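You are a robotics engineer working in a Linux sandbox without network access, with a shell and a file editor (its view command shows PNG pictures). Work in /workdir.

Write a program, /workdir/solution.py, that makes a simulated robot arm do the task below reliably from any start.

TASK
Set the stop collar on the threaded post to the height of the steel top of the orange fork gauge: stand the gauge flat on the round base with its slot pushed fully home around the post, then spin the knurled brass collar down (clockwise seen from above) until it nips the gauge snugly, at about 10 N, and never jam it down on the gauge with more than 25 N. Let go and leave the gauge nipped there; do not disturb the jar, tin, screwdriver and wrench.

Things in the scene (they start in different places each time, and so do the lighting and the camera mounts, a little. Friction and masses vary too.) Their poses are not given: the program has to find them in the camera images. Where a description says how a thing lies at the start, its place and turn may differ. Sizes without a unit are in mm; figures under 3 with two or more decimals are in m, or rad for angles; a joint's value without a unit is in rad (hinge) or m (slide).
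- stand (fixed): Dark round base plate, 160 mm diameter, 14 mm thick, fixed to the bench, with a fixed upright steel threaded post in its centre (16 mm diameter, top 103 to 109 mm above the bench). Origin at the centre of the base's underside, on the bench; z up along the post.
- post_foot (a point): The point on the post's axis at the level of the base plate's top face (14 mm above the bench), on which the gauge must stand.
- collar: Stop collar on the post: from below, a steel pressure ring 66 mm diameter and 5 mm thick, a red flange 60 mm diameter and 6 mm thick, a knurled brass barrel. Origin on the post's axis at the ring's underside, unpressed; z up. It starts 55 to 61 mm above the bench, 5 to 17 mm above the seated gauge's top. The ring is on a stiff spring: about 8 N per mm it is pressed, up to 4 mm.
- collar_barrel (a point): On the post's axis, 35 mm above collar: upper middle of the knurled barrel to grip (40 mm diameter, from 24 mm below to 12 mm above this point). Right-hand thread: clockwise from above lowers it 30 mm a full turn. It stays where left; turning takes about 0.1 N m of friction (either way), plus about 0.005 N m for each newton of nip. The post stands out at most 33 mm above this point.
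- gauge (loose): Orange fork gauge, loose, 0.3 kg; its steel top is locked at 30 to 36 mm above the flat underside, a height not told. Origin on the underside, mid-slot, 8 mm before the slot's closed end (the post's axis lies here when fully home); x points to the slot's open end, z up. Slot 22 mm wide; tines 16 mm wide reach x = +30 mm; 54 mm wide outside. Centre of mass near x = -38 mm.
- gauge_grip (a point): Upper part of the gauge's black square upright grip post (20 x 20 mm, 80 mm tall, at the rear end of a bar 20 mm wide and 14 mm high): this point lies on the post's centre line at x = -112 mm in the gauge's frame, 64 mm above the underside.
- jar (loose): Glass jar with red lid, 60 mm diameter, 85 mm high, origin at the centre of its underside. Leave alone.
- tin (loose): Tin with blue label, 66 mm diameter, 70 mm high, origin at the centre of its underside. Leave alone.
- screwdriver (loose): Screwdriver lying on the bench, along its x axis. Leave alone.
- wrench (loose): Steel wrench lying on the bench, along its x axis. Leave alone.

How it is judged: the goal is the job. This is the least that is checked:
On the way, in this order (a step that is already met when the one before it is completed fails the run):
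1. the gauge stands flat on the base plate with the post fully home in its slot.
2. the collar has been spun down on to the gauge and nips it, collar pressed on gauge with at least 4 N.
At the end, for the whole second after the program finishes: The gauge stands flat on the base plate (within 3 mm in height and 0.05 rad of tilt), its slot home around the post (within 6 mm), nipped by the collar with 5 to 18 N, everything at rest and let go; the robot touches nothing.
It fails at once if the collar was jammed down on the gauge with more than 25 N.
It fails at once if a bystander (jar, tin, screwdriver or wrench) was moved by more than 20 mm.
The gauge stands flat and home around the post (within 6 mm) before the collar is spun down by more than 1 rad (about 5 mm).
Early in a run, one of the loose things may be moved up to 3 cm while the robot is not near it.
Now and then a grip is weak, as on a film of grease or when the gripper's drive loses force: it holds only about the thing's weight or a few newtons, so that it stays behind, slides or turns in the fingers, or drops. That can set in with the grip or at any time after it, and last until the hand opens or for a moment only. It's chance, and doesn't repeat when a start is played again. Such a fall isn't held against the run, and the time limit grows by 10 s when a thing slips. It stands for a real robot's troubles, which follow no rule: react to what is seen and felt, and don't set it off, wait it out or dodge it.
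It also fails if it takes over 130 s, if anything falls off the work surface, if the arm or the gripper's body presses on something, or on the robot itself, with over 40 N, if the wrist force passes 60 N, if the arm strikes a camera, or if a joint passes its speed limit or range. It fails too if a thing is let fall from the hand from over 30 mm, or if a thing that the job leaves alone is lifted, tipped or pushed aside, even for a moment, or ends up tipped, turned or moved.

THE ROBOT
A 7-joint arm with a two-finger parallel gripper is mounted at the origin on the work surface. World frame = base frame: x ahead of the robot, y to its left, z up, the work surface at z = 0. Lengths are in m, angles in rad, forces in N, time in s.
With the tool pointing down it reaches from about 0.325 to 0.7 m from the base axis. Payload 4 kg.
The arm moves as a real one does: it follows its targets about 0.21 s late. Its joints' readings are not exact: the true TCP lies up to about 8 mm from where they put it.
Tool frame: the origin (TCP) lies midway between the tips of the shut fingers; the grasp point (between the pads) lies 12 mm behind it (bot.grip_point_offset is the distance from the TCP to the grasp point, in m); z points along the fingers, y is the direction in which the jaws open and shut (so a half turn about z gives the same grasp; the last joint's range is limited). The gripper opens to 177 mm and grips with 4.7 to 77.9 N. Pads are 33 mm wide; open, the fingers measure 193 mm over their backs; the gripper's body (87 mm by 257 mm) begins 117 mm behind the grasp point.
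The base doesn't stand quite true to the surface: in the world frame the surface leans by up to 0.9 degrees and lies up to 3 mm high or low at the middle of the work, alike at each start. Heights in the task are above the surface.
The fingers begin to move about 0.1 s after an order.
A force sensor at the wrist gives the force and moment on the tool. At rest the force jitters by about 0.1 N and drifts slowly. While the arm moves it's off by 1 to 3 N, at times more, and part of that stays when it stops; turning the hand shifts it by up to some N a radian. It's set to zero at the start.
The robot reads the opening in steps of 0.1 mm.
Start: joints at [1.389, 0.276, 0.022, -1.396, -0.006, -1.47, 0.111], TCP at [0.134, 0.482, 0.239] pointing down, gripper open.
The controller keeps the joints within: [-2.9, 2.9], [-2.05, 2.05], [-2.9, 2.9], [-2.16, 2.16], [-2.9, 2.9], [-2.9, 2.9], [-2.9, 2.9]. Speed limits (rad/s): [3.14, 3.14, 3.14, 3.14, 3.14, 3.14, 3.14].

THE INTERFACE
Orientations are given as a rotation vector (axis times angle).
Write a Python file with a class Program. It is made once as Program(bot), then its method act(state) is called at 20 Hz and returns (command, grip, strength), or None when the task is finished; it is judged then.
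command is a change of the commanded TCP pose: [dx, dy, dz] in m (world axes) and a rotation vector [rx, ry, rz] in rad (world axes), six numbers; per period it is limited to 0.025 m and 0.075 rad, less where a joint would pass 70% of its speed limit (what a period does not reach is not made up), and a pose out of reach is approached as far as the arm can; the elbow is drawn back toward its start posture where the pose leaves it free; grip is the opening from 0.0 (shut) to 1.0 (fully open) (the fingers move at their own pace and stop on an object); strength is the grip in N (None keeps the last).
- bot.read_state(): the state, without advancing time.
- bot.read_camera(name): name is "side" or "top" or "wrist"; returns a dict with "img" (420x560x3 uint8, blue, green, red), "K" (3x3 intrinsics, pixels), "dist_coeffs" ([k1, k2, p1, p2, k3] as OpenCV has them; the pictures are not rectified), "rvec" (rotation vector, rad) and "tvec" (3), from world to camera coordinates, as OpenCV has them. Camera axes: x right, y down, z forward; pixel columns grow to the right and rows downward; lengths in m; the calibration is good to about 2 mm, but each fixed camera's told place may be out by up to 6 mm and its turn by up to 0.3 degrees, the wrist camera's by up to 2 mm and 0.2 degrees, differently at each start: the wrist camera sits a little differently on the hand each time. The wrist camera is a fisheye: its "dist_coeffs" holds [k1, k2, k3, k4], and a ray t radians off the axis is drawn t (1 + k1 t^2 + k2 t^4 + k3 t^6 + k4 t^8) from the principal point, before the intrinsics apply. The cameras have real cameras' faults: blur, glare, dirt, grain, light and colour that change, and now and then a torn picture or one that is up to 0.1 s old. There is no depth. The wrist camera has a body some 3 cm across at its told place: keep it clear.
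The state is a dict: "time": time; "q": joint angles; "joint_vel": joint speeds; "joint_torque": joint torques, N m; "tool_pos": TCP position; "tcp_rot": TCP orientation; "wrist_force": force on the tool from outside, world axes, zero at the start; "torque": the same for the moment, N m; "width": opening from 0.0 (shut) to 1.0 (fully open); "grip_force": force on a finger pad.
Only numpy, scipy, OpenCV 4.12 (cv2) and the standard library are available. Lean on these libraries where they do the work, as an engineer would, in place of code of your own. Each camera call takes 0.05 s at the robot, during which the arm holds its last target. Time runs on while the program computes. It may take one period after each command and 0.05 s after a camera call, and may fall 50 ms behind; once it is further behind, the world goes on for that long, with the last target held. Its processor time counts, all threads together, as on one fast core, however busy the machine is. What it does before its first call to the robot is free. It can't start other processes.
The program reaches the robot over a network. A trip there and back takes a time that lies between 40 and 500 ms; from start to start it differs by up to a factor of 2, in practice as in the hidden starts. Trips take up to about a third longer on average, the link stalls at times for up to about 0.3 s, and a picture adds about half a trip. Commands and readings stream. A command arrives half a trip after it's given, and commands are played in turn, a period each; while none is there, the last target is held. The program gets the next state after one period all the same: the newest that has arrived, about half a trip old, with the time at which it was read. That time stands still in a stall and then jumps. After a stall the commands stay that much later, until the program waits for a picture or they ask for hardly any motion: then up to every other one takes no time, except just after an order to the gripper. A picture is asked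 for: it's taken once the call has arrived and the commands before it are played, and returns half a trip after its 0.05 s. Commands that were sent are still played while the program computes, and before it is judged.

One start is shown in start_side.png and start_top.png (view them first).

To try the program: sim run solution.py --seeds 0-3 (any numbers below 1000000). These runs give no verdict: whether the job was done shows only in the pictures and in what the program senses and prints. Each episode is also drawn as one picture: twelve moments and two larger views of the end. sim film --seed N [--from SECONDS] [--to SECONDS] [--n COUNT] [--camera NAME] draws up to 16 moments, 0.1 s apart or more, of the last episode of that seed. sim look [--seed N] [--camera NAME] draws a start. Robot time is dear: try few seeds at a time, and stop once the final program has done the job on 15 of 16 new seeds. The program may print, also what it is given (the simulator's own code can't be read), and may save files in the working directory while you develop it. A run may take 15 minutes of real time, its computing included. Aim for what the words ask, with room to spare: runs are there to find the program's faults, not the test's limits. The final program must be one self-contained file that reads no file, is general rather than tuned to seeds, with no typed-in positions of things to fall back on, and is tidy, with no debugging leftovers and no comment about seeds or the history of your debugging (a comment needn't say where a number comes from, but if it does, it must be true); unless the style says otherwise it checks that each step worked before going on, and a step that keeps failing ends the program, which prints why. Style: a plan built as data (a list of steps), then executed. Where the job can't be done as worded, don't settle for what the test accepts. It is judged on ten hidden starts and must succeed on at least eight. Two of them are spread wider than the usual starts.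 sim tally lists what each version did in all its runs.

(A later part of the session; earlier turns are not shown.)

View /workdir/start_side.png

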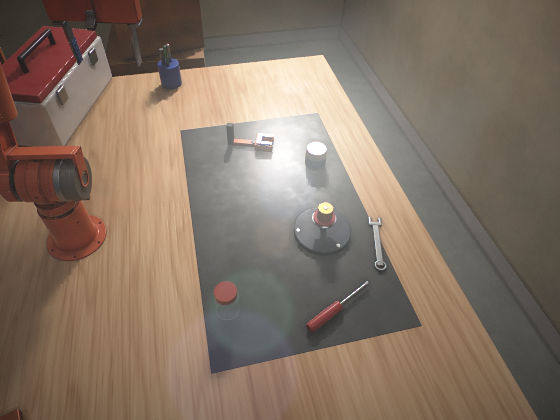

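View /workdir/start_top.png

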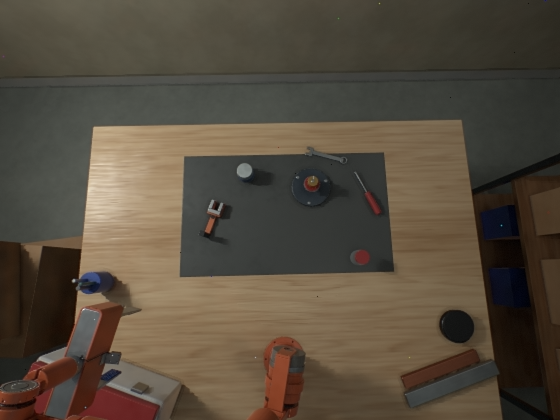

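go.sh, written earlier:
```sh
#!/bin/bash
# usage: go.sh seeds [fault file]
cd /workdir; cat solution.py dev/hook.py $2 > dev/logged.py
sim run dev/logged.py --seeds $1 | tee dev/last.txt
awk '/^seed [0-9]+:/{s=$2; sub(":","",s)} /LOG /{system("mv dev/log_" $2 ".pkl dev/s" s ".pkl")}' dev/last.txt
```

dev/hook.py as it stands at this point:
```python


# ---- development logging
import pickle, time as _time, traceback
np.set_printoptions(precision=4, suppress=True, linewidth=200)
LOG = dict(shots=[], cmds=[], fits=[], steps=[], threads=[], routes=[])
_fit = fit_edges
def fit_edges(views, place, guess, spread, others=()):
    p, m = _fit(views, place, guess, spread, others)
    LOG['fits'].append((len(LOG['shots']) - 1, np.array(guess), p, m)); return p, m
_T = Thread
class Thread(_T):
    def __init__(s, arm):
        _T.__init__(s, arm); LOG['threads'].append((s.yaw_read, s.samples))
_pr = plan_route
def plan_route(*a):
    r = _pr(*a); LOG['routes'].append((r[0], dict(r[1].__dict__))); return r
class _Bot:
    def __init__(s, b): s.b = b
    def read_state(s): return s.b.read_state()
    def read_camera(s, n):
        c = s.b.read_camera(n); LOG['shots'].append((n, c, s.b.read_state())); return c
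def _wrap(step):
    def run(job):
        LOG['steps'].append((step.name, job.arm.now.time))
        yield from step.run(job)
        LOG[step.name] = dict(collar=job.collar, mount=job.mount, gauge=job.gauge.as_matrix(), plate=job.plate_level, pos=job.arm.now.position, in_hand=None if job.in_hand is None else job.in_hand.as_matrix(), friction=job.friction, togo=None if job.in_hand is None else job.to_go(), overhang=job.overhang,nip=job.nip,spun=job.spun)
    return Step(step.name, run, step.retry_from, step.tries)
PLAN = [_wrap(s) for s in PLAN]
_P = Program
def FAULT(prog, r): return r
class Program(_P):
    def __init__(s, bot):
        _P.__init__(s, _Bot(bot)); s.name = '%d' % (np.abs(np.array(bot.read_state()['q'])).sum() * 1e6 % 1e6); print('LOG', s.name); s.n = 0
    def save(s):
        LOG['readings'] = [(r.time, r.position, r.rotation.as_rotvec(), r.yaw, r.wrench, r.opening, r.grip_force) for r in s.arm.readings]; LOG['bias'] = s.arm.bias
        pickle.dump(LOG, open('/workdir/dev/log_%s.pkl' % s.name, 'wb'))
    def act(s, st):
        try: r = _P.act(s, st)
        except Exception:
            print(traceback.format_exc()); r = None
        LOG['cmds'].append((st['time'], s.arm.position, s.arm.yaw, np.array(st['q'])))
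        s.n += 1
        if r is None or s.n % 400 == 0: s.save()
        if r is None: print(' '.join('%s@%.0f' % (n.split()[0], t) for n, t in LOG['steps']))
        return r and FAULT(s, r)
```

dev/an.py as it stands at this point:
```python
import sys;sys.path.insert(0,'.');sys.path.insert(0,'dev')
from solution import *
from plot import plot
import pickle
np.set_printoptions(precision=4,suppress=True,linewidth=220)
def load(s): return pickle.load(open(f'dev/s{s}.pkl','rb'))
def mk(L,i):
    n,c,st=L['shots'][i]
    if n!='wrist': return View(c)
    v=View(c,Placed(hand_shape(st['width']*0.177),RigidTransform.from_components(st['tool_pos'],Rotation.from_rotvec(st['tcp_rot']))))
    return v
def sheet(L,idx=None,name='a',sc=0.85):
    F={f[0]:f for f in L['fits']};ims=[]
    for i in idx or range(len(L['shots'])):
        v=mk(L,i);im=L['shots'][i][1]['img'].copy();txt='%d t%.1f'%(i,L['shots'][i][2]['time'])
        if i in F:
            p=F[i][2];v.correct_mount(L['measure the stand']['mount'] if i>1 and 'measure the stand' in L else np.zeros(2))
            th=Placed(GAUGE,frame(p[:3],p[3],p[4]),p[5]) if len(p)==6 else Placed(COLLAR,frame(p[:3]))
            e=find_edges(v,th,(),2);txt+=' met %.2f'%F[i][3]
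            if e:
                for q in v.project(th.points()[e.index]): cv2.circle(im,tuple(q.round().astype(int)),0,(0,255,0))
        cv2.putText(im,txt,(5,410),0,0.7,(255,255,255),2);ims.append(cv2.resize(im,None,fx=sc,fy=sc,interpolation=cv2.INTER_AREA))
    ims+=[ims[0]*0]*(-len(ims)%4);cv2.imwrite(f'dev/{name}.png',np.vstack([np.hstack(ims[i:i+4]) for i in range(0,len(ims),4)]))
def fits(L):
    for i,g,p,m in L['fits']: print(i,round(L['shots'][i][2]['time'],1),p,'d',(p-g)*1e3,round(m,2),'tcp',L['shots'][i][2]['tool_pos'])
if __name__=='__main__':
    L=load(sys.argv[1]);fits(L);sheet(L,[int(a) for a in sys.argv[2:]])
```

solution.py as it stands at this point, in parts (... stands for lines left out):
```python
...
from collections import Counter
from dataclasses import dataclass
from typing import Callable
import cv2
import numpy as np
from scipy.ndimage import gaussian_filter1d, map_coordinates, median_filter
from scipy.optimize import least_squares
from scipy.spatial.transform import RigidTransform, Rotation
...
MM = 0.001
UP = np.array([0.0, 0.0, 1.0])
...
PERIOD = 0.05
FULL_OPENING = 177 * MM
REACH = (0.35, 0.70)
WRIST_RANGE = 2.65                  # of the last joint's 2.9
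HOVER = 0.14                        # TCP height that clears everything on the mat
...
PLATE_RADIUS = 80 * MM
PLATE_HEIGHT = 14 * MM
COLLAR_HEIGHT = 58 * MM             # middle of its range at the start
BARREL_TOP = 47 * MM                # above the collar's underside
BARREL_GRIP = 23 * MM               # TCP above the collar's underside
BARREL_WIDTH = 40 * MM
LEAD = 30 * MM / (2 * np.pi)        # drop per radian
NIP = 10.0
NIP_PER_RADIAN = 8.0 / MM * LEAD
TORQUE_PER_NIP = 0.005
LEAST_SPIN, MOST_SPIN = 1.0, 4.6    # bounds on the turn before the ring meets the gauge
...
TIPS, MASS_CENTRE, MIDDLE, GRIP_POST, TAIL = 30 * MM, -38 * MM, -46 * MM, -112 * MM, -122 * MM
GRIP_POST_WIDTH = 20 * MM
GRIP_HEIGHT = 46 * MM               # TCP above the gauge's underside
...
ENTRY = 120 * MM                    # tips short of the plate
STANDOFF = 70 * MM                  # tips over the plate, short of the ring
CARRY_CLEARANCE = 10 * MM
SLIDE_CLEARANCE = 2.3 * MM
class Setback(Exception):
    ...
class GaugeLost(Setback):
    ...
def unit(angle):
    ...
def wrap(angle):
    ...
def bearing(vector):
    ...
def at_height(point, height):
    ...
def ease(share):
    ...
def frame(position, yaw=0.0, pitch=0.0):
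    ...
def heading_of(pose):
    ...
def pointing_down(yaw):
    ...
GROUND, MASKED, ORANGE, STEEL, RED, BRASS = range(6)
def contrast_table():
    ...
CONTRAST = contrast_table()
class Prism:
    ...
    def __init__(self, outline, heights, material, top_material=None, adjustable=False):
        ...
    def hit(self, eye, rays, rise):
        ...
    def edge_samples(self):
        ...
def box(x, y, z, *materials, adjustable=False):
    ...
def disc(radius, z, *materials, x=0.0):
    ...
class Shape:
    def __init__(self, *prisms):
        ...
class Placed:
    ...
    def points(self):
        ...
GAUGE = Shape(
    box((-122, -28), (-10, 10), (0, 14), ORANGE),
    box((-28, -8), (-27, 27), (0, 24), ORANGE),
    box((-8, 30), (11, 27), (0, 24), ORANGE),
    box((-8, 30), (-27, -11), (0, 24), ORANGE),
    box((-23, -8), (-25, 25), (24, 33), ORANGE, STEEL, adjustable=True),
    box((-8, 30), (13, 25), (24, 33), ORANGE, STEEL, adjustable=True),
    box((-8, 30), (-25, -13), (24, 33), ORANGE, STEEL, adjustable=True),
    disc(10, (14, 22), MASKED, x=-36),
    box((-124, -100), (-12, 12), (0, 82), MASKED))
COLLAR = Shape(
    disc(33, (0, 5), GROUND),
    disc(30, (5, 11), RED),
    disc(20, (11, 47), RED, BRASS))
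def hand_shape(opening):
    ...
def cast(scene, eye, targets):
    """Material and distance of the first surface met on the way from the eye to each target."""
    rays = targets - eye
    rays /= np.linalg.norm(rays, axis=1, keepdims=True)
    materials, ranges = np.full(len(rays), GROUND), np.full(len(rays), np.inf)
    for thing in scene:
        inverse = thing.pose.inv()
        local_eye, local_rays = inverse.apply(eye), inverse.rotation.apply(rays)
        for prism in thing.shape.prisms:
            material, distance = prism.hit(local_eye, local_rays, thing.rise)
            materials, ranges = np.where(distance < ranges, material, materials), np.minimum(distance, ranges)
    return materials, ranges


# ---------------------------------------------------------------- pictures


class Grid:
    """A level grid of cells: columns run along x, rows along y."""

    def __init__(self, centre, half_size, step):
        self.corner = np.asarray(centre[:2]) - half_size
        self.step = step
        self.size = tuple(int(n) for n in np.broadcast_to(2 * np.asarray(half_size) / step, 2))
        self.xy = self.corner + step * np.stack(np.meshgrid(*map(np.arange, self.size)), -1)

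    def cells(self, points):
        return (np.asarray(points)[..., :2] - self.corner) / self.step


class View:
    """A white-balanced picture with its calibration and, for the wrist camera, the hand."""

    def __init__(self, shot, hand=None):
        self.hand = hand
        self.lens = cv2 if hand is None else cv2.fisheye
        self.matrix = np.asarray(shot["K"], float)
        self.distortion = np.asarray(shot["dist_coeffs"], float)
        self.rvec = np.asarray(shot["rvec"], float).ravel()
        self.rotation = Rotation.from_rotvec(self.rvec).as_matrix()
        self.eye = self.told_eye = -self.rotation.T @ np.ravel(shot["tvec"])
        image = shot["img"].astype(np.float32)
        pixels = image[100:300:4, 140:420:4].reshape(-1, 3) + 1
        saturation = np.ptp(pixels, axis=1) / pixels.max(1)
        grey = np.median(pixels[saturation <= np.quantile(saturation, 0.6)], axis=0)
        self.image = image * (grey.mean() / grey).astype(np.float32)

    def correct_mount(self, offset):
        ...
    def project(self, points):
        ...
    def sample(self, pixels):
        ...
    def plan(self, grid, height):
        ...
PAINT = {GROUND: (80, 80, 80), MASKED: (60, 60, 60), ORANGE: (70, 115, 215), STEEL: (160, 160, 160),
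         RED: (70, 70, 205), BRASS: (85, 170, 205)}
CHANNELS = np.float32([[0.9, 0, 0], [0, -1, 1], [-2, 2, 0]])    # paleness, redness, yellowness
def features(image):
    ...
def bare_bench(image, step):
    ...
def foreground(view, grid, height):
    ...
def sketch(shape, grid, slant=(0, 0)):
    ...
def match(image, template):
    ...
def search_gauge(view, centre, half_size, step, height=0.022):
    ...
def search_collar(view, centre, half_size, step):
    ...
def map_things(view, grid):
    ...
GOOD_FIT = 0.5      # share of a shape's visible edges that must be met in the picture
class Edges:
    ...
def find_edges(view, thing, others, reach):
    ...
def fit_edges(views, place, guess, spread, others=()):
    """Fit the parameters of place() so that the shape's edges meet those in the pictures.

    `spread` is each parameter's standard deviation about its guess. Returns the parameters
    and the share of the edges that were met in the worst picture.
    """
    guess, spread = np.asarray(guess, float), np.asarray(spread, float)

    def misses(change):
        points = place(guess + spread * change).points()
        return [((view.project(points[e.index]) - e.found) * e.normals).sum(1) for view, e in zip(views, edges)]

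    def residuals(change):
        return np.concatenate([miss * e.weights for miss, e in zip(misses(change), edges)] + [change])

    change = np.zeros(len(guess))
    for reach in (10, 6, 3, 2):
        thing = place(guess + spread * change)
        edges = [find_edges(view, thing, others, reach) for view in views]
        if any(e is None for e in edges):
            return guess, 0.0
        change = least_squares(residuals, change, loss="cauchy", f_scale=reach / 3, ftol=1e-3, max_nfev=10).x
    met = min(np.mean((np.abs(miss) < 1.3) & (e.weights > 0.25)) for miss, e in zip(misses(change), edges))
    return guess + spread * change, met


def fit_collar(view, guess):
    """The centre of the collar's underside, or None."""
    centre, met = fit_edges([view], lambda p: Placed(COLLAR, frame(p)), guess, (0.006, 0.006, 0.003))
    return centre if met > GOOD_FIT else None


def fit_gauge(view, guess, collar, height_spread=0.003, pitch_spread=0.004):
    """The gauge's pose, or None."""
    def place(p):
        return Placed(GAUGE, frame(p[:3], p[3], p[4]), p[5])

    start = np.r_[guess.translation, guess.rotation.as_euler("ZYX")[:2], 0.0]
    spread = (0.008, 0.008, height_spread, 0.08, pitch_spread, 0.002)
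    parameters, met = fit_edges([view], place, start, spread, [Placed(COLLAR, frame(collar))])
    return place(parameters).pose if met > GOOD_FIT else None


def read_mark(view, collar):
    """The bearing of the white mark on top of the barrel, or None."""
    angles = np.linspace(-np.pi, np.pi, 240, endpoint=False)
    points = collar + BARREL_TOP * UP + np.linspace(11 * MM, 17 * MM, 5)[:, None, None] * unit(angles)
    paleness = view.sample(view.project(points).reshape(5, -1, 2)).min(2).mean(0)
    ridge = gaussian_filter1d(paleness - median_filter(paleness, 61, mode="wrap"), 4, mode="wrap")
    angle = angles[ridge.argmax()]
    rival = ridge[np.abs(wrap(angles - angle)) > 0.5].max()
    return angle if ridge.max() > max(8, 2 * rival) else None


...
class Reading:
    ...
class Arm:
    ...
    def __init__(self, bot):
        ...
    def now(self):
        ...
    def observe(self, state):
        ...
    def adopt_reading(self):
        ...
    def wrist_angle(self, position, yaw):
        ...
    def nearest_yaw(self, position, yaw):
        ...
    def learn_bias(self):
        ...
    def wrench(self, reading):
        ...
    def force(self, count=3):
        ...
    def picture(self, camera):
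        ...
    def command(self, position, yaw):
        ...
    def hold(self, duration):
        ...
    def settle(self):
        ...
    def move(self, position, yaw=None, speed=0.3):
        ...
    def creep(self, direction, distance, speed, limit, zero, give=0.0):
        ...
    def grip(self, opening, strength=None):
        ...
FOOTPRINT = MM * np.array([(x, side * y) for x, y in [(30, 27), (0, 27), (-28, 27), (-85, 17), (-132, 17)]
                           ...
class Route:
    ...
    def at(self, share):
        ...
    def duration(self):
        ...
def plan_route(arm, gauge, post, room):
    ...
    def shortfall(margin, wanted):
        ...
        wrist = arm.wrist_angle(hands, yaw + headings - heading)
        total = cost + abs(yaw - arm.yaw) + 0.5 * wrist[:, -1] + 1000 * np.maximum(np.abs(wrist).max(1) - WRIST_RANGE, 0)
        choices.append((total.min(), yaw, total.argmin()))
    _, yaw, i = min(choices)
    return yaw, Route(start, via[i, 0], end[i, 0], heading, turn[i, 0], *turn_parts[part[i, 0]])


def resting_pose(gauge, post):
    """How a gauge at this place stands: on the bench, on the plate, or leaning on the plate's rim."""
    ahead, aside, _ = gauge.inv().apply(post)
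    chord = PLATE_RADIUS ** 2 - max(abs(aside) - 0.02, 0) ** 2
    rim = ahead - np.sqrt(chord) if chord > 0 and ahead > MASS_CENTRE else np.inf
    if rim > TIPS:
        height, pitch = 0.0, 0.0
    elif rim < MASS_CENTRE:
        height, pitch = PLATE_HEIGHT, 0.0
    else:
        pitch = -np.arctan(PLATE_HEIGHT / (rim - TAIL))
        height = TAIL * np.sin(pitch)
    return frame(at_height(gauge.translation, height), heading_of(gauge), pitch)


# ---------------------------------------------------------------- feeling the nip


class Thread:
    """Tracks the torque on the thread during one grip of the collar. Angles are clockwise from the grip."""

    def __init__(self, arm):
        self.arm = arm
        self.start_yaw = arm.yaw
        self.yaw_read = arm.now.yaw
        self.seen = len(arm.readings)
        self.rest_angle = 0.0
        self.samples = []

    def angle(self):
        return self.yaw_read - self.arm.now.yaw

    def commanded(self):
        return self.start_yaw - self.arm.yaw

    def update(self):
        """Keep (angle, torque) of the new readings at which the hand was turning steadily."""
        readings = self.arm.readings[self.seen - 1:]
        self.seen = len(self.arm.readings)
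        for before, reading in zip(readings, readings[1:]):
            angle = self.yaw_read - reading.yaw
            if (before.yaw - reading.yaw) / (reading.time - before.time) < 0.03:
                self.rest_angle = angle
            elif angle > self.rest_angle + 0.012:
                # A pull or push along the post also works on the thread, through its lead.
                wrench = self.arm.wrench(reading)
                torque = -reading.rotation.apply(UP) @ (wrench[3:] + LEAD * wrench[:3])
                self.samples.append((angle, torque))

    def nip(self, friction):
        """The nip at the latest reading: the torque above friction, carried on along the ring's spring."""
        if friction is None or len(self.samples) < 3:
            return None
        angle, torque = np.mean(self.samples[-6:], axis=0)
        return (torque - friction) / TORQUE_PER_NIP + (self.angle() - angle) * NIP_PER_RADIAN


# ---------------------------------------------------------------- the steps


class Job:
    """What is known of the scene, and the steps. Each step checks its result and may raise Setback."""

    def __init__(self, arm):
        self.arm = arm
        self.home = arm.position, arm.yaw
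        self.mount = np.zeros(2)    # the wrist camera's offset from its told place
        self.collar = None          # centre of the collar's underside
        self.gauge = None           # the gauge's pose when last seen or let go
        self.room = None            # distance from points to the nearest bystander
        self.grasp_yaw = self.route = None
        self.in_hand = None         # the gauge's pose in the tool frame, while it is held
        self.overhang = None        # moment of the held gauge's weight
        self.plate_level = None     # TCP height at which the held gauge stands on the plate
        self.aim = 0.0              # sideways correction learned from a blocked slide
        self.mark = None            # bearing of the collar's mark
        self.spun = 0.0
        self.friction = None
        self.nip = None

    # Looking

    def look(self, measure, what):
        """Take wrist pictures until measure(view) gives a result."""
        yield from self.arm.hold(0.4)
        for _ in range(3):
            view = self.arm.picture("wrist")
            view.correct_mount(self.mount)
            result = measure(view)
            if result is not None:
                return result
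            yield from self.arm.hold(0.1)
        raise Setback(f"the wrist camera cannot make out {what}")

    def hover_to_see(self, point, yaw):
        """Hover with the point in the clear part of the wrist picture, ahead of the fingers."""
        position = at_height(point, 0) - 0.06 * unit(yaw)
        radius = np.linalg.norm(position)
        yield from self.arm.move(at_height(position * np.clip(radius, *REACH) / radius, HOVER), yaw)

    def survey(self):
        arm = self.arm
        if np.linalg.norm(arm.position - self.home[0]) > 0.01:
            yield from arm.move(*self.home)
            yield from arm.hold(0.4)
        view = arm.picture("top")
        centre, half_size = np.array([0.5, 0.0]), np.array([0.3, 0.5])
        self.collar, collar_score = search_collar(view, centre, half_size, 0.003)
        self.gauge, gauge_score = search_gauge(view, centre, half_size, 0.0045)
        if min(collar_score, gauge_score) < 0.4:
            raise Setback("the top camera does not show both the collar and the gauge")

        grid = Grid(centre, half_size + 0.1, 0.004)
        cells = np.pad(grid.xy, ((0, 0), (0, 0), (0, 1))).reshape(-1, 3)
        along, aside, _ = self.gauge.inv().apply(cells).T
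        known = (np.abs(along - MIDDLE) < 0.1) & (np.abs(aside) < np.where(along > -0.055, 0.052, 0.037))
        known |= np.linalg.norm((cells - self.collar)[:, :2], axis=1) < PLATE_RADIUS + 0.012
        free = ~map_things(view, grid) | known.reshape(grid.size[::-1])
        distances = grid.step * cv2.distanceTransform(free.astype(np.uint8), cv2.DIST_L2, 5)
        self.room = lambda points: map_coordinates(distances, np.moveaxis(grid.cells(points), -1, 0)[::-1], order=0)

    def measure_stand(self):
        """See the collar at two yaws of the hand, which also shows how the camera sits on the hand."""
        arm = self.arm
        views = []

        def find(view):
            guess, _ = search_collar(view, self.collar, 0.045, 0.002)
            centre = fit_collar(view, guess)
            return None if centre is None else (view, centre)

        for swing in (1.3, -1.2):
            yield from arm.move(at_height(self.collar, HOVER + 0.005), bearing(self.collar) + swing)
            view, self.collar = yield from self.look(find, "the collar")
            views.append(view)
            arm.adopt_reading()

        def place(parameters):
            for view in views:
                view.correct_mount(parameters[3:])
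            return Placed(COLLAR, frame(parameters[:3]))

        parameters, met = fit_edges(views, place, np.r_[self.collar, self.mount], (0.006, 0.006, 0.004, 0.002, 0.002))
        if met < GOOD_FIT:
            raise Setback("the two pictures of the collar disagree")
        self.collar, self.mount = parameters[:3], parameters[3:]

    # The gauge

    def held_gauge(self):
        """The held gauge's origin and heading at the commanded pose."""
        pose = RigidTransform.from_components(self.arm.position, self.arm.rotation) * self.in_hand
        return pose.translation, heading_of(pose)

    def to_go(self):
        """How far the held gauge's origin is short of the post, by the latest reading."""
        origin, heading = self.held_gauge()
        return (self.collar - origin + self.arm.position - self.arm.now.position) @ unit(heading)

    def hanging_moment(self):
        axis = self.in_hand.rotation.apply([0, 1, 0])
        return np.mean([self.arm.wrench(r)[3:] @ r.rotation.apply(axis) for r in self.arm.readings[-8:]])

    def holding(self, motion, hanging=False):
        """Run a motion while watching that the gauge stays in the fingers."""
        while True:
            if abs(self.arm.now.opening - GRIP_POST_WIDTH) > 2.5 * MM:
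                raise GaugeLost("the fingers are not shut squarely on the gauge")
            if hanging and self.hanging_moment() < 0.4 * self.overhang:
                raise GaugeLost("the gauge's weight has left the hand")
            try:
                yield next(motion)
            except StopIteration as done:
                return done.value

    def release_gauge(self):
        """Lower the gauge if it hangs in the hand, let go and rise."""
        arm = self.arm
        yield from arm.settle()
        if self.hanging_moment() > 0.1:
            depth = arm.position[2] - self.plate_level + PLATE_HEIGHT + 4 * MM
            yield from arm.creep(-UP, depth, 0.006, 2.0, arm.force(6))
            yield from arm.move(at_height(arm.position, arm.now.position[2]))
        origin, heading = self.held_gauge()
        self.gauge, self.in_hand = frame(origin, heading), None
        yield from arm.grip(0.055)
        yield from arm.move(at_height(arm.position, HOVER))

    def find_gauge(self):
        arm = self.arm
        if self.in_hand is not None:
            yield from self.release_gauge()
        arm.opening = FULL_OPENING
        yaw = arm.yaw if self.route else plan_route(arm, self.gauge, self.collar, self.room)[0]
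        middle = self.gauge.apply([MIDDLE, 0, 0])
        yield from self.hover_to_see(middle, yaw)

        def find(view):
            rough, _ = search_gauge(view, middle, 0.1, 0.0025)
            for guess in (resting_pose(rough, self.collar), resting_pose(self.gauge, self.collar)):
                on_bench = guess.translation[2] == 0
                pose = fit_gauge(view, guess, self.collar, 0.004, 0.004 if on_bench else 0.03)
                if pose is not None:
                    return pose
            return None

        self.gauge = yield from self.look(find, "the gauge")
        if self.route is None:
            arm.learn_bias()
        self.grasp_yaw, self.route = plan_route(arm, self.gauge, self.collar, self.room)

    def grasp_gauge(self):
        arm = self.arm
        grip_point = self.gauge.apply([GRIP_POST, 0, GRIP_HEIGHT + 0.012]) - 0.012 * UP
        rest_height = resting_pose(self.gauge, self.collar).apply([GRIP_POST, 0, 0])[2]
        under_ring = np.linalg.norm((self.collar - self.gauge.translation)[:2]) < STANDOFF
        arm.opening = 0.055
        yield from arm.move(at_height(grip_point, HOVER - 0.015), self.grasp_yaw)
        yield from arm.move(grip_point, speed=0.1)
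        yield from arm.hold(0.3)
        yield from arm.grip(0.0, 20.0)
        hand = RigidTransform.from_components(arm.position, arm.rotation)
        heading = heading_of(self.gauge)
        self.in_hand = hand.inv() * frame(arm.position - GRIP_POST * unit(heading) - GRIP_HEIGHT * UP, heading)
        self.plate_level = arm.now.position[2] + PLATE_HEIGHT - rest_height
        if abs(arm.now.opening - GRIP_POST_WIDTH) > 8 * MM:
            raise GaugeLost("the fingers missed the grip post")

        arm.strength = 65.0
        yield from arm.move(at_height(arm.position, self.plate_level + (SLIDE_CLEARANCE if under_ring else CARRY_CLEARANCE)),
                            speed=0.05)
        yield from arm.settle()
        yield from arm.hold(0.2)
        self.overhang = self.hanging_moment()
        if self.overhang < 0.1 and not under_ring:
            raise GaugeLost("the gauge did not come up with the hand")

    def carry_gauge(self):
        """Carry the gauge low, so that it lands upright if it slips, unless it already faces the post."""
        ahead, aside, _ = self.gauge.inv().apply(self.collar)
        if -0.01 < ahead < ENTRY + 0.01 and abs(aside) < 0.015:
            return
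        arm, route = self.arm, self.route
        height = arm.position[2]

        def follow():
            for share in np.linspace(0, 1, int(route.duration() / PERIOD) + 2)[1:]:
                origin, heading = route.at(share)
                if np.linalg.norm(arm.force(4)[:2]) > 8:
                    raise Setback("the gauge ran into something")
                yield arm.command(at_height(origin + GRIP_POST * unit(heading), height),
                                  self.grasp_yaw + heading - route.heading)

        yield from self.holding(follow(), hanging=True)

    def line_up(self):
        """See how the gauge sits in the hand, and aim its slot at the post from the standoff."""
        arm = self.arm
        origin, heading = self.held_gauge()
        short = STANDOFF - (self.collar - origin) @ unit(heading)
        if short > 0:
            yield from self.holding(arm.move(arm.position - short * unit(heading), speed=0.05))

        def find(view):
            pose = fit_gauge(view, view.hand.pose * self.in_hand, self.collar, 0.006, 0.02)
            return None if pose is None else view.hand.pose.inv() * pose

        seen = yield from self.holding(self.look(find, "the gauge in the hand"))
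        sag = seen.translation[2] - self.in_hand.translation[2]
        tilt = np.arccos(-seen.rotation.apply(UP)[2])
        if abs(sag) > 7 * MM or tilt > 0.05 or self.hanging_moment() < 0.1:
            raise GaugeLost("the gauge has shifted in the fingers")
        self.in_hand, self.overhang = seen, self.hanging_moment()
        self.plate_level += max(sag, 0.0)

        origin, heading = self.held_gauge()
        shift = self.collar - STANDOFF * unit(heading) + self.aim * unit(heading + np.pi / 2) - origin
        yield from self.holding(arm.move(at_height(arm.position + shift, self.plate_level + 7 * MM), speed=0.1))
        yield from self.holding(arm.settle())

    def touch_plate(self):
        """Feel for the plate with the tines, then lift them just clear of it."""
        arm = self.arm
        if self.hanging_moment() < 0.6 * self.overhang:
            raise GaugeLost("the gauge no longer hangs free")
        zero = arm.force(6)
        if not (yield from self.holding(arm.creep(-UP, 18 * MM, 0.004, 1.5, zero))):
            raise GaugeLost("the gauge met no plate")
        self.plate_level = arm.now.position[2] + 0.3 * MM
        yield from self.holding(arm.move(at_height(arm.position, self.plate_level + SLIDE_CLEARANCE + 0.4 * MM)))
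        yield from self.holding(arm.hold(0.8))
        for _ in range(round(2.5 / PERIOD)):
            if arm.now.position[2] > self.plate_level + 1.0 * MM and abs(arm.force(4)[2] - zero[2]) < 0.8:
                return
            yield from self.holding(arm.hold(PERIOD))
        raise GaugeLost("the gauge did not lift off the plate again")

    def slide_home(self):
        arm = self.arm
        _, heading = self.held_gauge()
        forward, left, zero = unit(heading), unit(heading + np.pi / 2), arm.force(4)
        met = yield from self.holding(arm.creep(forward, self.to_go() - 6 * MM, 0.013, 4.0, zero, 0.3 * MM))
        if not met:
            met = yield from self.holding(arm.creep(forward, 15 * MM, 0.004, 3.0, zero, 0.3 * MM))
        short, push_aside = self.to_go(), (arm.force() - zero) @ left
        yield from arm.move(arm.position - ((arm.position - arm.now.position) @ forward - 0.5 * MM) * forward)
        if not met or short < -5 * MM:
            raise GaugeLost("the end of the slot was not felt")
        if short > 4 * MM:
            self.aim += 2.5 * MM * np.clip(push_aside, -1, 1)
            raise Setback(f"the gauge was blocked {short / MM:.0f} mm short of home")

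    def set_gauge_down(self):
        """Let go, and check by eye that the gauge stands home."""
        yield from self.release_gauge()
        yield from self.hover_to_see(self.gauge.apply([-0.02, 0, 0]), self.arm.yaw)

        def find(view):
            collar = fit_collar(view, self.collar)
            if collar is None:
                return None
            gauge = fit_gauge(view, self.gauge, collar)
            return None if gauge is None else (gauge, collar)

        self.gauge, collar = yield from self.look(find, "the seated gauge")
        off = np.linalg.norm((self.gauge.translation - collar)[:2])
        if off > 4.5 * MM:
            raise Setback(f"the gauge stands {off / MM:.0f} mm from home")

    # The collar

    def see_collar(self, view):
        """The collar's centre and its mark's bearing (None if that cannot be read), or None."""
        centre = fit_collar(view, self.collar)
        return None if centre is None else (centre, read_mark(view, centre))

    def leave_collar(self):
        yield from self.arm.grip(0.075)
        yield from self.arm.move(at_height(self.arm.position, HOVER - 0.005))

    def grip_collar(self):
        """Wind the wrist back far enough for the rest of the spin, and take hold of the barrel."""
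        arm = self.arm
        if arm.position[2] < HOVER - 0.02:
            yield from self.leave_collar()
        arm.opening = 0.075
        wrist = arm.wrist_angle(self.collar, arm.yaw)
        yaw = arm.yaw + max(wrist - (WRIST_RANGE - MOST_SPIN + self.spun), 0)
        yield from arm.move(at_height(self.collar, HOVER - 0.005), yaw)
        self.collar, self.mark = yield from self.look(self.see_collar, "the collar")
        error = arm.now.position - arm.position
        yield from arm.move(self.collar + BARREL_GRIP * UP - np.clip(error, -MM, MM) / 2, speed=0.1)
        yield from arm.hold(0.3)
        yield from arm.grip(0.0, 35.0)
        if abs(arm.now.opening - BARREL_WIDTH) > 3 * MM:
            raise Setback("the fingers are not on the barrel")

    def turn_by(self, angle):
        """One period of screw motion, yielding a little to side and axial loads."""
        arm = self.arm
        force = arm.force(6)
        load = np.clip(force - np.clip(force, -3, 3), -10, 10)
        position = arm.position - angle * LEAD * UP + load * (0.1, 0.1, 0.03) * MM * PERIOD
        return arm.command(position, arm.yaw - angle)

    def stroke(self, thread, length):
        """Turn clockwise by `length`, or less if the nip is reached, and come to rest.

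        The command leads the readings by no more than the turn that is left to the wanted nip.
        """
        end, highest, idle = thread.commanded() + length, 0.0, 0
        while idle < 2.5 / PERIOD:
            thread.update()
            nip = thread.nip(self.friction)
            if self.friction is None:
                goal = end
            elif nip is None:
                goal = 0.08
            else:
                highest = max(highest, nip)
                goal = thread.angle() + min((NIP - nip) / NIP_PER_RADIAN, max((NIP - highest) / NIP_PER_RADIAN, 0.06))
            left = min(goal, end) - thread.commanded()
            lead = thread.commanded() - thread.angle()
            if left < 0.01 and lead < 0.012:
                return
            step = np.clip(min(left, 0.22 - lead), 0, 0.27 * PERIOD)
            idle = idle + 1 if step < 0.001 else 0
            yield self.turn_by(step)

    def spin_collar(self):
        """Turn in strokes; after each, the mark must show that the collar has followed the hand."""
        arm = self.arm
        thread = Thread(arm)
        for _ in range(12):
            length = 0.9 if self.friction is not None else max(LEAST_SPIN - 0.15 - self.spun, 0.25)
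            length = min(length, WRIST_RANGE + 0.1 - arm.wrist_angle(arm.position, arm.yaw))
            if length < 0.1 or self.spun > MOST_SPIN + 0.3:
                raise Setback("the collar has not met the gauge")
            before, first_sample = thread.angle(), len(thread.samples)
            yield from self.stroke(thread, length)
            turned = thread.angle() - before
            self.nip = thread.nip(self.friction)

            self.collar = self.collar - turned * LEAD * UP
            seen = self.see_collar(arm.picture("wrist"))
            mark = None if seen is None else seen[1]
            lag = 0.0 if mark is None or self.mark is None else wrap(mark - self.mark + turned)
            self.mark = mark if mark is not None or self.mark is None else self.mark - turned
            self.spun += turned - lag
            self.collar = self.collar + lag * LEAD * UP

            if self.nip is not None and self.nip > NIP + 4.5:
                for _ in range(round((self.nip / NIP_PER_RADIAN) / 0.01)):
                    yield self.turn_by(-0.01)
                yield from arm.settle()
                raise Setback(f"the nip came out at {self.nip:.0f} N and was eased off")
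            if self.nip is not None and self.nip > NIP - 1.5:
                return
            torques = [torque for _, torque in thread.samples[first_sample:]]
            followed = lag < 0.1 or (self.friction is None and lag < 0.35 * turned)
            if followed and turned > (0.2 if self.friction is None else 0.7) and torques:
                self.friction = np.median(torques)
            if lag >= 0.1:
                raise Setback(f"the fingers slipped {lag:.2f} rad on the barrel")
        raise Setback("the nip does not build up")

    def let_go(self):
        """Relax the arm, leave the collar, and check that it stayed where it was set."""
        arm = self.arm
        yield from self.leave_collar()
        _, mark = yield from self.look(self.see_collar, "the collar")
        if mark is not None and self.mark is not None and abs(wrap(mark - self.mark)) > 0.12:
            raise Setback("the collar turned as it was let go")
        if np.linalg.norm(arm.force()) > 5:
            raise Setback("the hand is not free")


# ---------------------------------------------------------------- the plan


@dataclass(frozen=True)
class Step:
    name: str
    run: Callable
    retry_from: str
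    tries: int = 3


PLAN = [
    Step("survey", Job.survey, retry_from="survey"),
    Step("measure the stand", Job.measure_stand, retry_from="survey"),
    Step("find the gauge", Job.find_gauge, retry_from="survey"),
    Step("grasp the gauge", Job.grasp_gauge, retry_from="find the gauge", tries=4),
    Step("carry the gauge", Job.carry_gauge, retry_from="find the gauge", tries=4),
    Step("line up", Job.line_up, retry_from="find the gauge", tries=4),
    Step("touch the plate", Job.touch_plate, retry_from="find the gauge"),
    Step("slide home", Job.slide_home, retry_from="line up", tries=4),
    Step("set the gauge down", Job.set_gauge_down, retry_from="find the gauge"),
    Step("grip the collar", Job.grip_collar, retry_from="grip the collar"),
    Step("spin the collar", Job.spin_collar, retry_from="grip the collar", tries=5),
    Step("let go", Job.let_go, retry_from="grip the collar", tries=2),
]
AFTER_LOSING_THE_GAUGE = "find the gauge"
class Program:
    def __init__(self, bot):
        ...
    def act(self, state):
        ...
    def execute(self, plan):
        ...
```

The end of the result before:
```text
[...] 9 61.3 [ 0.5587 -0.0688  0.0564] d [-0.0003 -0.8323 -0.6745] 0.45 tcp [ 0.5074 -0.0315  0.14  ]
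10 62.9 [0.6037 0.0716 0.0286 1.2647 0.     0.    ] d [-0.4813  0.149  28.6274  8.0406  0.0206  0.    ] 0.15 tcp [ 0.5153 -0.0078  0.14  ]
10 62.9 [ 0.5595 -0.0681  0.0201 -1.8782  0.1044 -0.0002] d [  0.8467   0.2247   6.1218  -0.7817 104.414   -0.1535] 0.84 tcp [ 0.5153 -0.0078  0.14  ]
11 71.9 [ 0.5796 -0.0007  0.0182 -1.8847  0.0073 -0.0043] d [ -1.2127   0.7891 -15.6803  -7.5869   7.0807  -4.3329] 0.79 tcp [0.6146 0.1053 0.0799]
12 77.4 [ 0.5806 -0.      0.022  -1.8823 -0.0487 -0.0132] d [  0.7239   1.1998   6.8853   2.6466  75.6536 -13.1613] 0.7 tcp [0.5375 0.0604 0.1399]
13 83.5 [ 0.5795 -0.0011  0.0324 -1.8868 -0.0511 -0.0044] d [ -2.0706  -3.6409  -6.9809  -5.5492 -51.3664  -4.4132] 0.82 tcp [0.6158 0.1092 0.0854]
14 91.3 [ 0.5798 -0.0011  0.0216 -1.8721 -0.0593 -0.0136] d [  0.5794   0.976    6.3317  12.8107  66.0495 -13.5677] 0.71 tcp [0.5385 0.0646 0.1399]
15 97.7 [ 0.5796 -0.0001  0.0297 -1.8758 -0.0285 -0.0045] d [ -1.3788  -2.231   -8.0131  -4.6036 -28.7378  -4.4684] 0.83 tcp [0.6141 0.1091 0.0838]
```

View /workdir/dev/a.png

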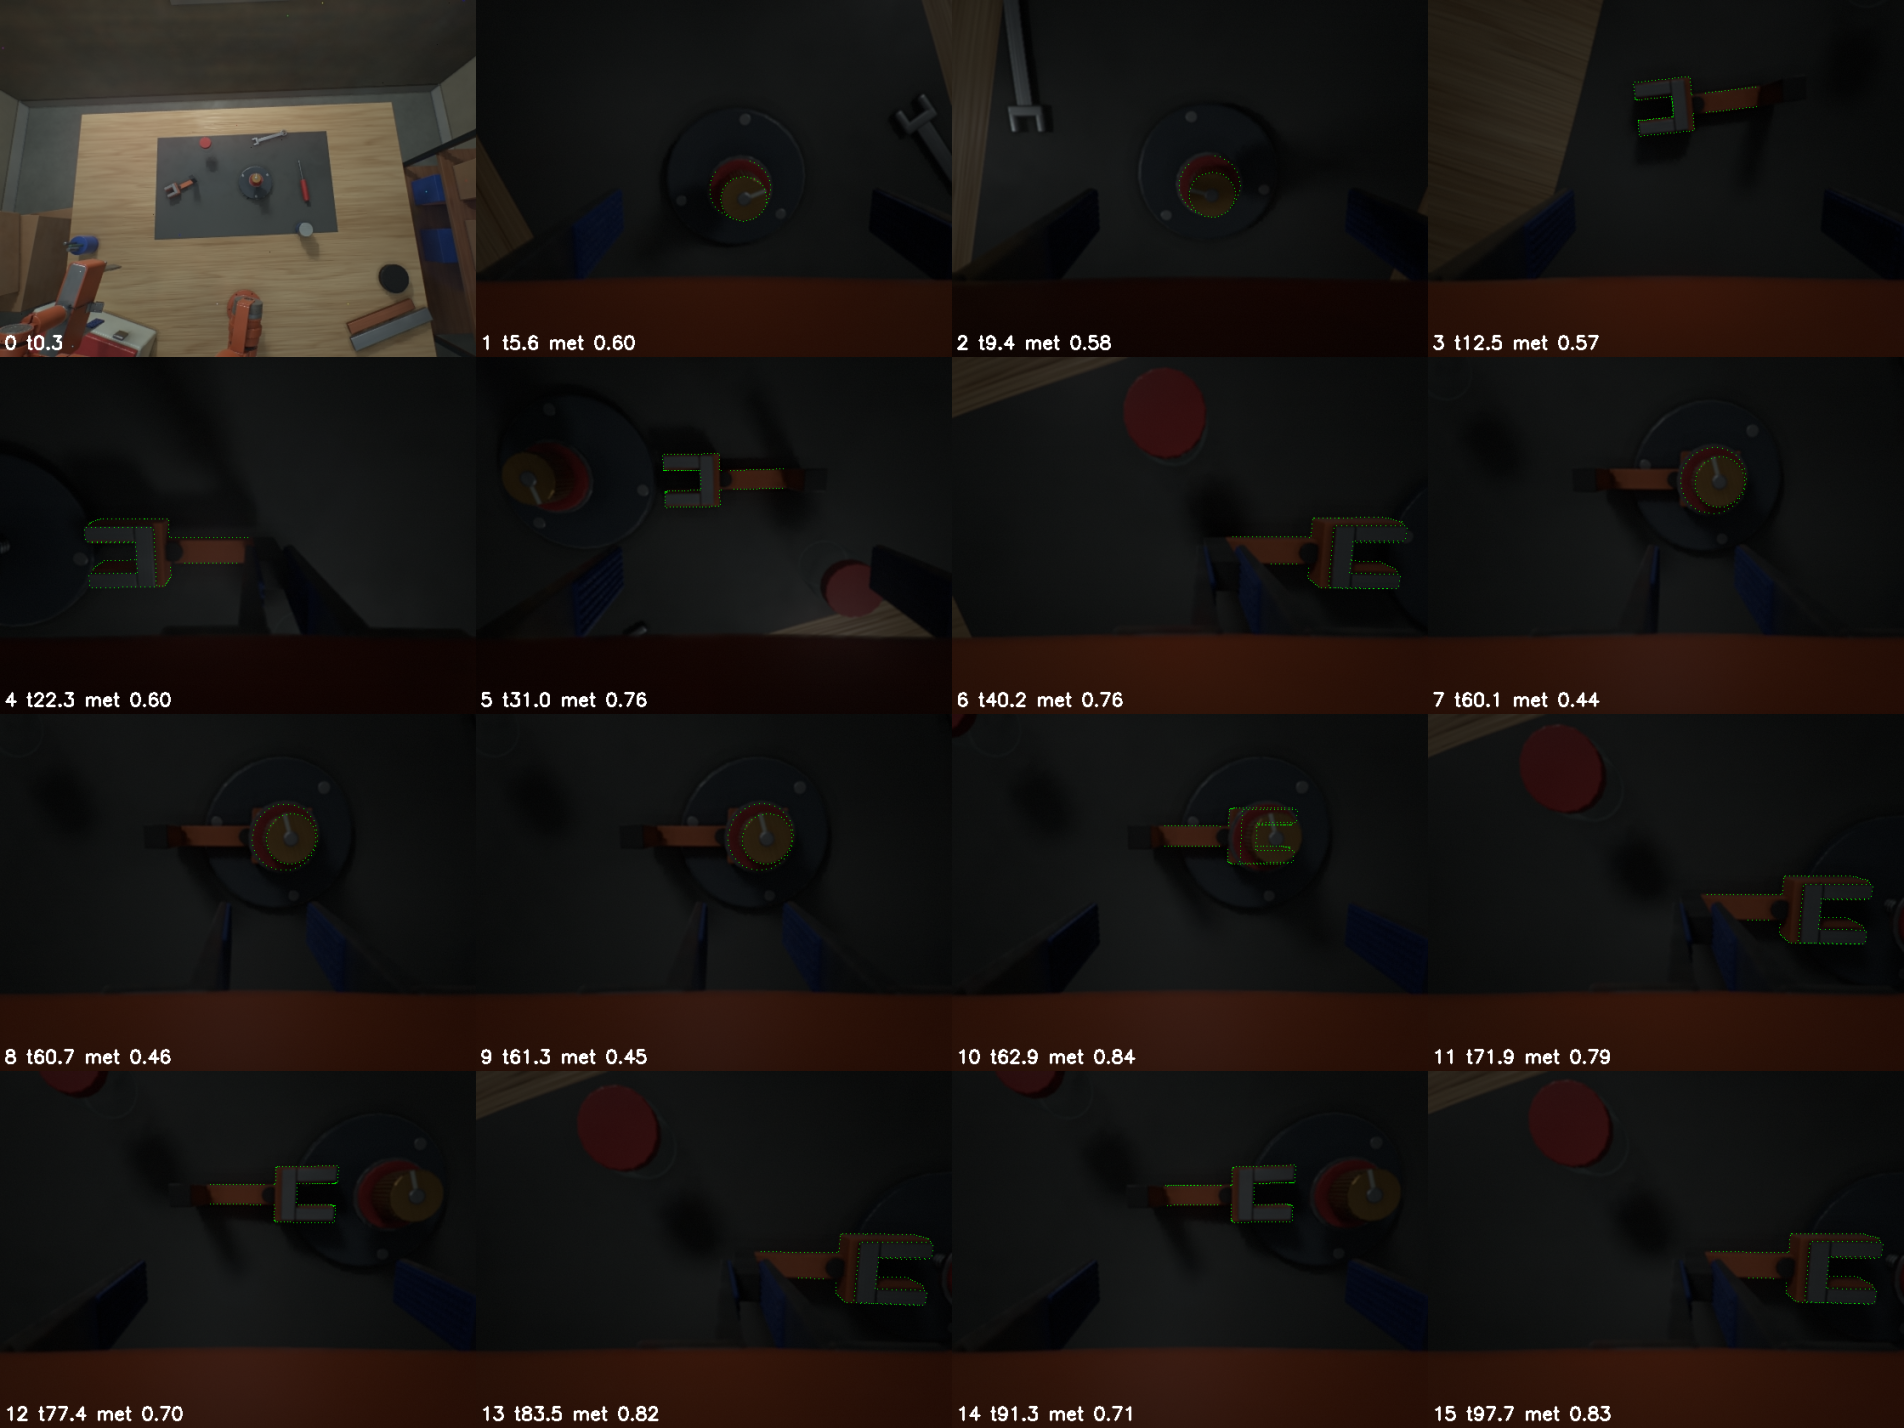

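```bash
cd /workdir; cat > dev/ed.py <<'E'
def edit(*pairs,path='/workdir/solution.py'):
    s=open(path).read()
    for a,b in zip(pairs[::2],pairs[1::2]):
        if isinstance(a,tuple):
            i=s.index(a[0]);j=s.index(a[1],i);s=s[:i]+b+s[j:]
        else:
            assert s.count(a)==1,(s.count(a),a);s=s.replace(a,b)
    open(path,'w').write(s)
E
python3 - <<'E'
import sys;sys.path.insert(0,'/workdir/dev')
from ed import edit
edit('"""A white-balanced picture with','"""A picture, evened out in colour and exposure, with',
'self.image = image * (grey.mean() / grey).astype(np.float32)','self.image = image * (max(grey.mean(), 70) / grey).astype(np.float32)',
('    def residuals(change):','    met = min('),'''    def residuals(change):
        # Far misses are capped as outliers; neighbouring samples share their errors, so each counts little.
        cap = reach / 2
        return np.concatenate([0.3 * e.weights * cap * np.arctan(miss / cap)
                               for miss, e in zip(misses(change), edges)] + [change])

    change = np.zeros(len(guess))
    for reach in (10, 6, 3, 2):
        thing = place(guess + spread * change)
        edges = [find_edges(view, thing, others, reach) for view in views]
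        if any(e is None for e in edges):
            return guess, 0.0
        change = least_squares(residuals, change, ftol=1e-3, max_nfev=10).x
''',
('def fit_gauge(','def read_mark'),'''def fit_gauge(view, guess, collar, height_spread=0.001):
    """The gauge's pose, or None. Its height shows only in a slanting view; its pitch is taken as guessed."""
    def place(p):
        return Placed(GAUGE, frame(p[:3], p[3], pitch), p[4])

    heading, pitch, _ = guess.rotation.as_euler("ZYX")
    spread = (0.008, 0.008, height_spread, 0.08, height_spread / 3)
    parameters, met = fit_edges([view], place, np.r_[guess.translation, heading, 0.0], spread,
                                [Placed(COLLAR, frame(collar))])
    return place(parameters).pose if met > GOOD_FIT else None


''',
'def resting_pose(gauge, post):','def resting_pose(gauge, post, bench):',
'return frame(at_height(gauge.translation, height), heading_of(gauge), pitch)','return frame(at_height(gauge.translation, bench + height), heading_of(gauge), pitch)',
'        self.plate_level = None     # TCP height at which the held gauge stands on the plate\n','',
'        self.room = None  ','        self.bench = None           # height of the bench as the arm reads it\n        self.room = None  ',
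'        self.collar, self.mount = parameters[:3], parameters[3:]\n','        self.collar, self.mount = parameters[:3], parameters[3:]\n        self.bench = self.collar[2] - COLLAR_HEIGHT\n',
'''    def to_go(self):''','''    def over_plate(self, clearance):
        """The TCP height at which the held gauge is this far above the level of the plate."""
        return self.bench + PLATE_HEIGHT + clearance + self.in_hand.translation[2]

    def see_in_hand(self, view):
        pose = fit_gauge(view, view.hand.pose * self.in_hand, self.collar, 0.006)
        return None if pose is None else view.hand.pose.inv() * pose

    def to_go(self):''',
'depth = arm.position[2] - self.plate_level + PLATE_HEIGHT + 4 * MM','depth = arm.position[2] - self.over_plate(-PLATE_HEIGHT) + 6 * MM',
('            for guess in (resting_pose(rough','                if pose is not None'),'''            for guess in (rough, self.gauge):
                pose = fit_gauge(view, resting_pose(guess, self.collar, self.bench), self.collar)
''',
('        rest_height = resting_pose','        under_ring'),'''        on_bench = resting_pose(self.gauge, self.collar, 0.0).translation[2] == 0
''',
('        self.plate_level = arm.now.position[2] + PLATE_HEIGHT - rest','        self.overhang = self.hanging_moment()'),'''        if abs(arm.now.opening - GRIP_POST_WIDTH) > 8 * MM:
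            raise GaugeLost("the fingers missed the grip post")

        arm.strength = 65.0
        if on_bench:
            self.in_hand = yield from self.look(self.see_in_hand, "the gauge in the hand", pause=0.05)
            self.bench = arm.now.position[2] - self.in_hand.translation[2]
        height = self.over_plate(SLIDE_CLEARANCE if under_ring else CARRY_CLEARANCE)
        yield from arm.move(at_height(arm.position, height), speed=0.05)
        yield from arm.settle()
''',
'def look(self, measure, what):','def look(self, measure, what, pause=0.4):','''        yield from self.arm.hold(0.4)
        for _ in range(3):''','''        yield from self.arm.hold(pause)
        for _ in range(3):''',
('        def find(view):\n            pose = fit_gauge(view, view.hand.pose * self.in_hand','    def touch_plate'),'''        self.in_hand = yield from self.holding(self.look(self.see_in_hand, "the gauge in the hand"))
        self.overhang = self.hanging_moment()
        if self.in_hand.translation[2] > GRIP_HEIGHT + 12 * MM or self.overhang < 0.1:
            raise GaugeLost("the gauge has slid down in the fingers")

        origin, heading = self.held_gauge()
        shift = self.collar - STANDOFF * unit(heading) + self.aim * unit(heading + np.pi / 2) - origin
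        yield from self.holding(arm.move(at_height(arm.position + shift, self.over_plate(7 * MM)), speed=0.1))
        yield from self.holding(arm.settle())

''',
'        self.plate_level = arm.now.position[2] + 0.3 * MM\n','        self.bench += arm.now.position[2] + 0.3 * MM - self.over_plate(0)\n',
'self.plate_level + SLIDE_CLEARANCE + 0.4 * MM','self.over_plate(SLIDE_CLEARANCE + 0.4 * MM)',
'self.plate_level + 1.0 * MM','self.over_plate(MM)',
'self.gauge.apply([-0.02, 0, 0])','self.gauge.apply([-0.09, 0, 0])',
'gauge = fit_gauge(view, self.gauge, collar)','gauge = fit_gauge(view, resting_pose(self.gauge, collar, self.bench), collar)',
'        yield from self.holding(arm.move(arm.position - short * unit(heading), speed=0.05))\n\n','        yield from self.holding(arm.move(arm.position - short * unit(heading), speed=0.05))\n',
)
edit('plate=job.plate_level','bench=job.bench',path='/workdir/dev/hook.py')
edit("Placed(GAUGE,frame(p[:3],p[3],p[4]),p[5]) if len(p)==6","Placed(GAUGE,frame(p[:3],p[3]),p[4]) if len(p)==5 and i>2",path='/workdir/dev/an.py')
E
cat > dev/t6.py <<'E'
from an import *
import solution
_f=solution.fit_edges
def f(*a):
    p,m=_f(*a);print('   ',p,round(m,2));return p,m
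solution.fit_edges=f
for s in (0,1):
  L=load(s);M=L['measure the stand'];F={x[0]:x for x in L['fits']}
  for i,(_,g,p,m) in F.items():
    v=mk(L,i);v.correct_mount(M['mount']);print(s,i,v.hand.pose.translation,end='')
    if len(p)!=6: fit_collar(v,g[:3])
    else: fit_gauge(v,frame(g[:3],g[3],g[4]),M['collar'],0.006 if v.hand.pose.translation[2]<0.12 else 0.001)
E
python3 dev/t6.py
```

```text
0 1 [ 0.6637 -0.0262  0.1467]    [ 0.6574 -0.0212  0.0578] 0.97
0 2 [ 0.6562 -0.0221  0.1456]    [ 0.6574 -0.0212  0.058 ] 1.0
0 3 [0.5116 0.2375 0.14  ]    [ 0.5242  0.1507 -0.0001 -2.2271 -0.    ] 0.87
0 4 [0.5713 0.1921 0.0955]    [ 0.6146  0.0965  0.0446 -1.1675 -0.0003] 0.33
0 5 [0.5397 0.1108 0.1399]    [ 0.6128  0.0896 -0.     -1.1887 -0.    ] 0.86
0 6 [0.572  0.1914 0.0842]    [ 0.6134  0.089   0.0274 -1.177  -0.001 ] 0.76
0 7 [0.5409 0.1078 0.14  ]    [ 0.6131  0.0873 -0.     -1.19   -0.    ] 0.9
0 8 [0.5725 0.1889 0.0838]    [ 0.614   0.0868  0.0277 -1.1767 -0.001 ] 0.76
0 9 [0.5414 0.1053 0.14  ]    [ 0.6139  0.085  -0.     -1.1913 -0.    ] 0.97
0 10 [0.5735 0.1869 0.0825]    [ 0.6145  0.0844  0.0273 -1.1844 -0.0007] 0.77
1 1 [ 0.5577 -0.0639  0.1462]    [ 0.559  -0.0678  0.0579] 1.0
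1 2 [ 0.5557 -0.0685  0.1461]    [ 0.5588 -0.0678  0.0572] 0.99
1 3 [0.4899 0.2697 0.14  ]    [ 0.5547  0.3158 -0.      1.9943 -0.    ] 0.86
1 4 [0.6325 0.1519 0.0739]    [ 0.596   0.0455  0.0212 -1.8957 -0.0018] 0.84
1 5 [0.6683 0.0708 0.14  ]    [ 0.5978  0.047  -0.     -1.8787 -0.    ] 0.92
1 6 [0.6314 0.1542 0.0732]    [ 0.5999  0.0475  0.0223 -1.8697 -0.0021] 0.85
1 7 [ 0.5075 -0.0313  0.1399]    [ 0.5588 -0.0688  0.0569] 0.95
1 8 [ 0.5074 -0.0314  0.14  ]    [ 0.5589 -0.0687  0.057 ] 0.98
1 9 [ 0.5074 -0.0315  0.14  ]    [ 0.5589 -0.0688  0.0571] 0.95
1 10 [ 0.5153 -0.0078  0.14  ]    [ 0.5591 -0.0692  0.014  -1.8735 -0.    ] 0.94
1 11 [0.6146 0.1053 0.0799]    [ 0.5809  0.0007  0.0208 -1.8806 -0.003 ] 0.79
1 12 [0.5375 0.0604 0.1399]    [ 0.5799 -0.0014  0.0151 -1.8829 -0.    ] 0.89
1 13 [0.6158 0.1092 0.0854]    [ 0.5811  0.0017  0.033  -1.8898 -0.0017] 0.71
1 14 [0.5385 0.0646 0.1399]    [ 0.5795 -0.0021  0.0153 -1.8705 -0.    ] 0.9
1 15 [0.6141 0.1091 0.0838]    [ 0.5808  0.0017  0.0304 -1.8757 -0.0024] 0.79
```

```bash
cd /workdir; python3 - <<'E'
import sys;sys.path.insert(0,'/workdir/dev')
from ed import edit
edit(('def fit_gauge(','def read_mark'),'''def fit_gauge(view, guesses, collar, height_spread=0.001):
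    """The gauge's pose from the guess that fits best, or None.

    Its height shows only in a slanting view; its pitch is taken as guessed.
    """
    best_pose, best_met = None, GOOD_FIT
    for guess in guesses:
        heading, pitch, _ = guess.rotation.as_euler("ZYX")
        parameters, met = fit_edges(
            [view], lambda p: Placed(GAUGE, frame(p[:3], p[3], pitch), p[4]), np.r_[guess.translation, heading, 0.0],
            (0.008, 0.008, height_spread, 0.08, min(height_spread, 0.002)), [Placed(COLLAR, frame(collar))])
        if met > best_met + 0.03:
            best_pose, best_met = frame(parameters[:3], parameters[3], pitch), met
    return best_pose


''',
'''        pose = fit_gauge(view, view.hand.pose * self.in_hand, self.collar, 0.006)
''','''        guesses = [frame(-slid * UP) * view.hand.pose * self.in_hand for slid in (0, 8 * MM, 16 * MM)]
        pose = fit_gauge(view, guesses, self.collar, 0.008)
''',
('            for guess in (rough, self.gauge):','        self.gauge = yield from self.look(find, "the gauge")'),'''            guesses = [resting_pose(guess, self.collar, self.bench) for guess in (rough, self.gauge)]
            return fit_gauge(view, guesses, self.collar)

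''',
'fit_gauge(view, resting_pose(self.gauge, collar, self.bench), collar)','fit_gauge(view, [resting_pose(self.gauge, collar, self.bench)], collar)')
edit("F={f[0]:f for f in L['fits']}","F={f[0]:f for f in sorted(L['fits'],key=lambda f:f[3]+(len(f[2])==5))}",path='/workdir/dev/an.py')
E
dev/go.sh 0-1
```

```text
seed 0: ran (113.43 s, 1.87 s of it while the program computed)
  peaks (forces smoothed over 0.04 s; joint_speed as a share of its limit): {'wrist_N': 19.01, 'joint_speed': 0.4}
  printed:
    LOG 680135
    60.6 s, spin the collar: the nip came out at 15 N and was eased off
    72.9 s, spin the collar: the nip came out at 22 N and was eased off
    86.3 s, spin the collar: the nip came out at 25 N and was eased off
    99.5 s, spin the collar: the nip does not build up
    111.8 s, spin the collar: the nip came out at 20 N and was eased off
    Giving up: 'spin the collar' failed 5 times.
    survey@0 measure@0 find@10 grasp@13 carry@19 line@21 touch@23 slide@28 set@36 grip@41 spin@46 grip@61 spin@66 grip@73 spin@78 grip@86 spin@92 grip@99 spin@105
seed 1: ran (116.34 s, 1.87 s of it while the program computed)
  peaks (forces smoothed over 0.04 s; joint_speed as a share of its limit): {'wrist_N': 20.4, 'joint_speed': 0.39}
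  printed:
    LOG 680108
    67.4 s, spin the collar: the nip came out at 20 N and was eased off
    79.5 s, spin the collar: the nip came out at 19 N and was eased off
    91.2 s, spin the collar: the nip came out at 18 N and was eased off
    102.9 s, spin the collar: the nip came out at 19 N and was eased off
    114.7 s, spin the collar: the nip came out at 18 N and was eased off
    Giving up: 'spin the collar' failed 5 times.
    survey@0 measure@0 find@9 grasp@13 carry@19 line@22 touch@25 slide@29 set@38 grip@43 spin@47 grip@67 spin@73 grip@80 spin@85 grip@91 spin@96 grip@103 spin@108
seed 0 drawn, picture: /workdir/pics/film_6_0.png
seed 1 drawn, picture: /workdir/pics/film_6_1.png
2 run
```

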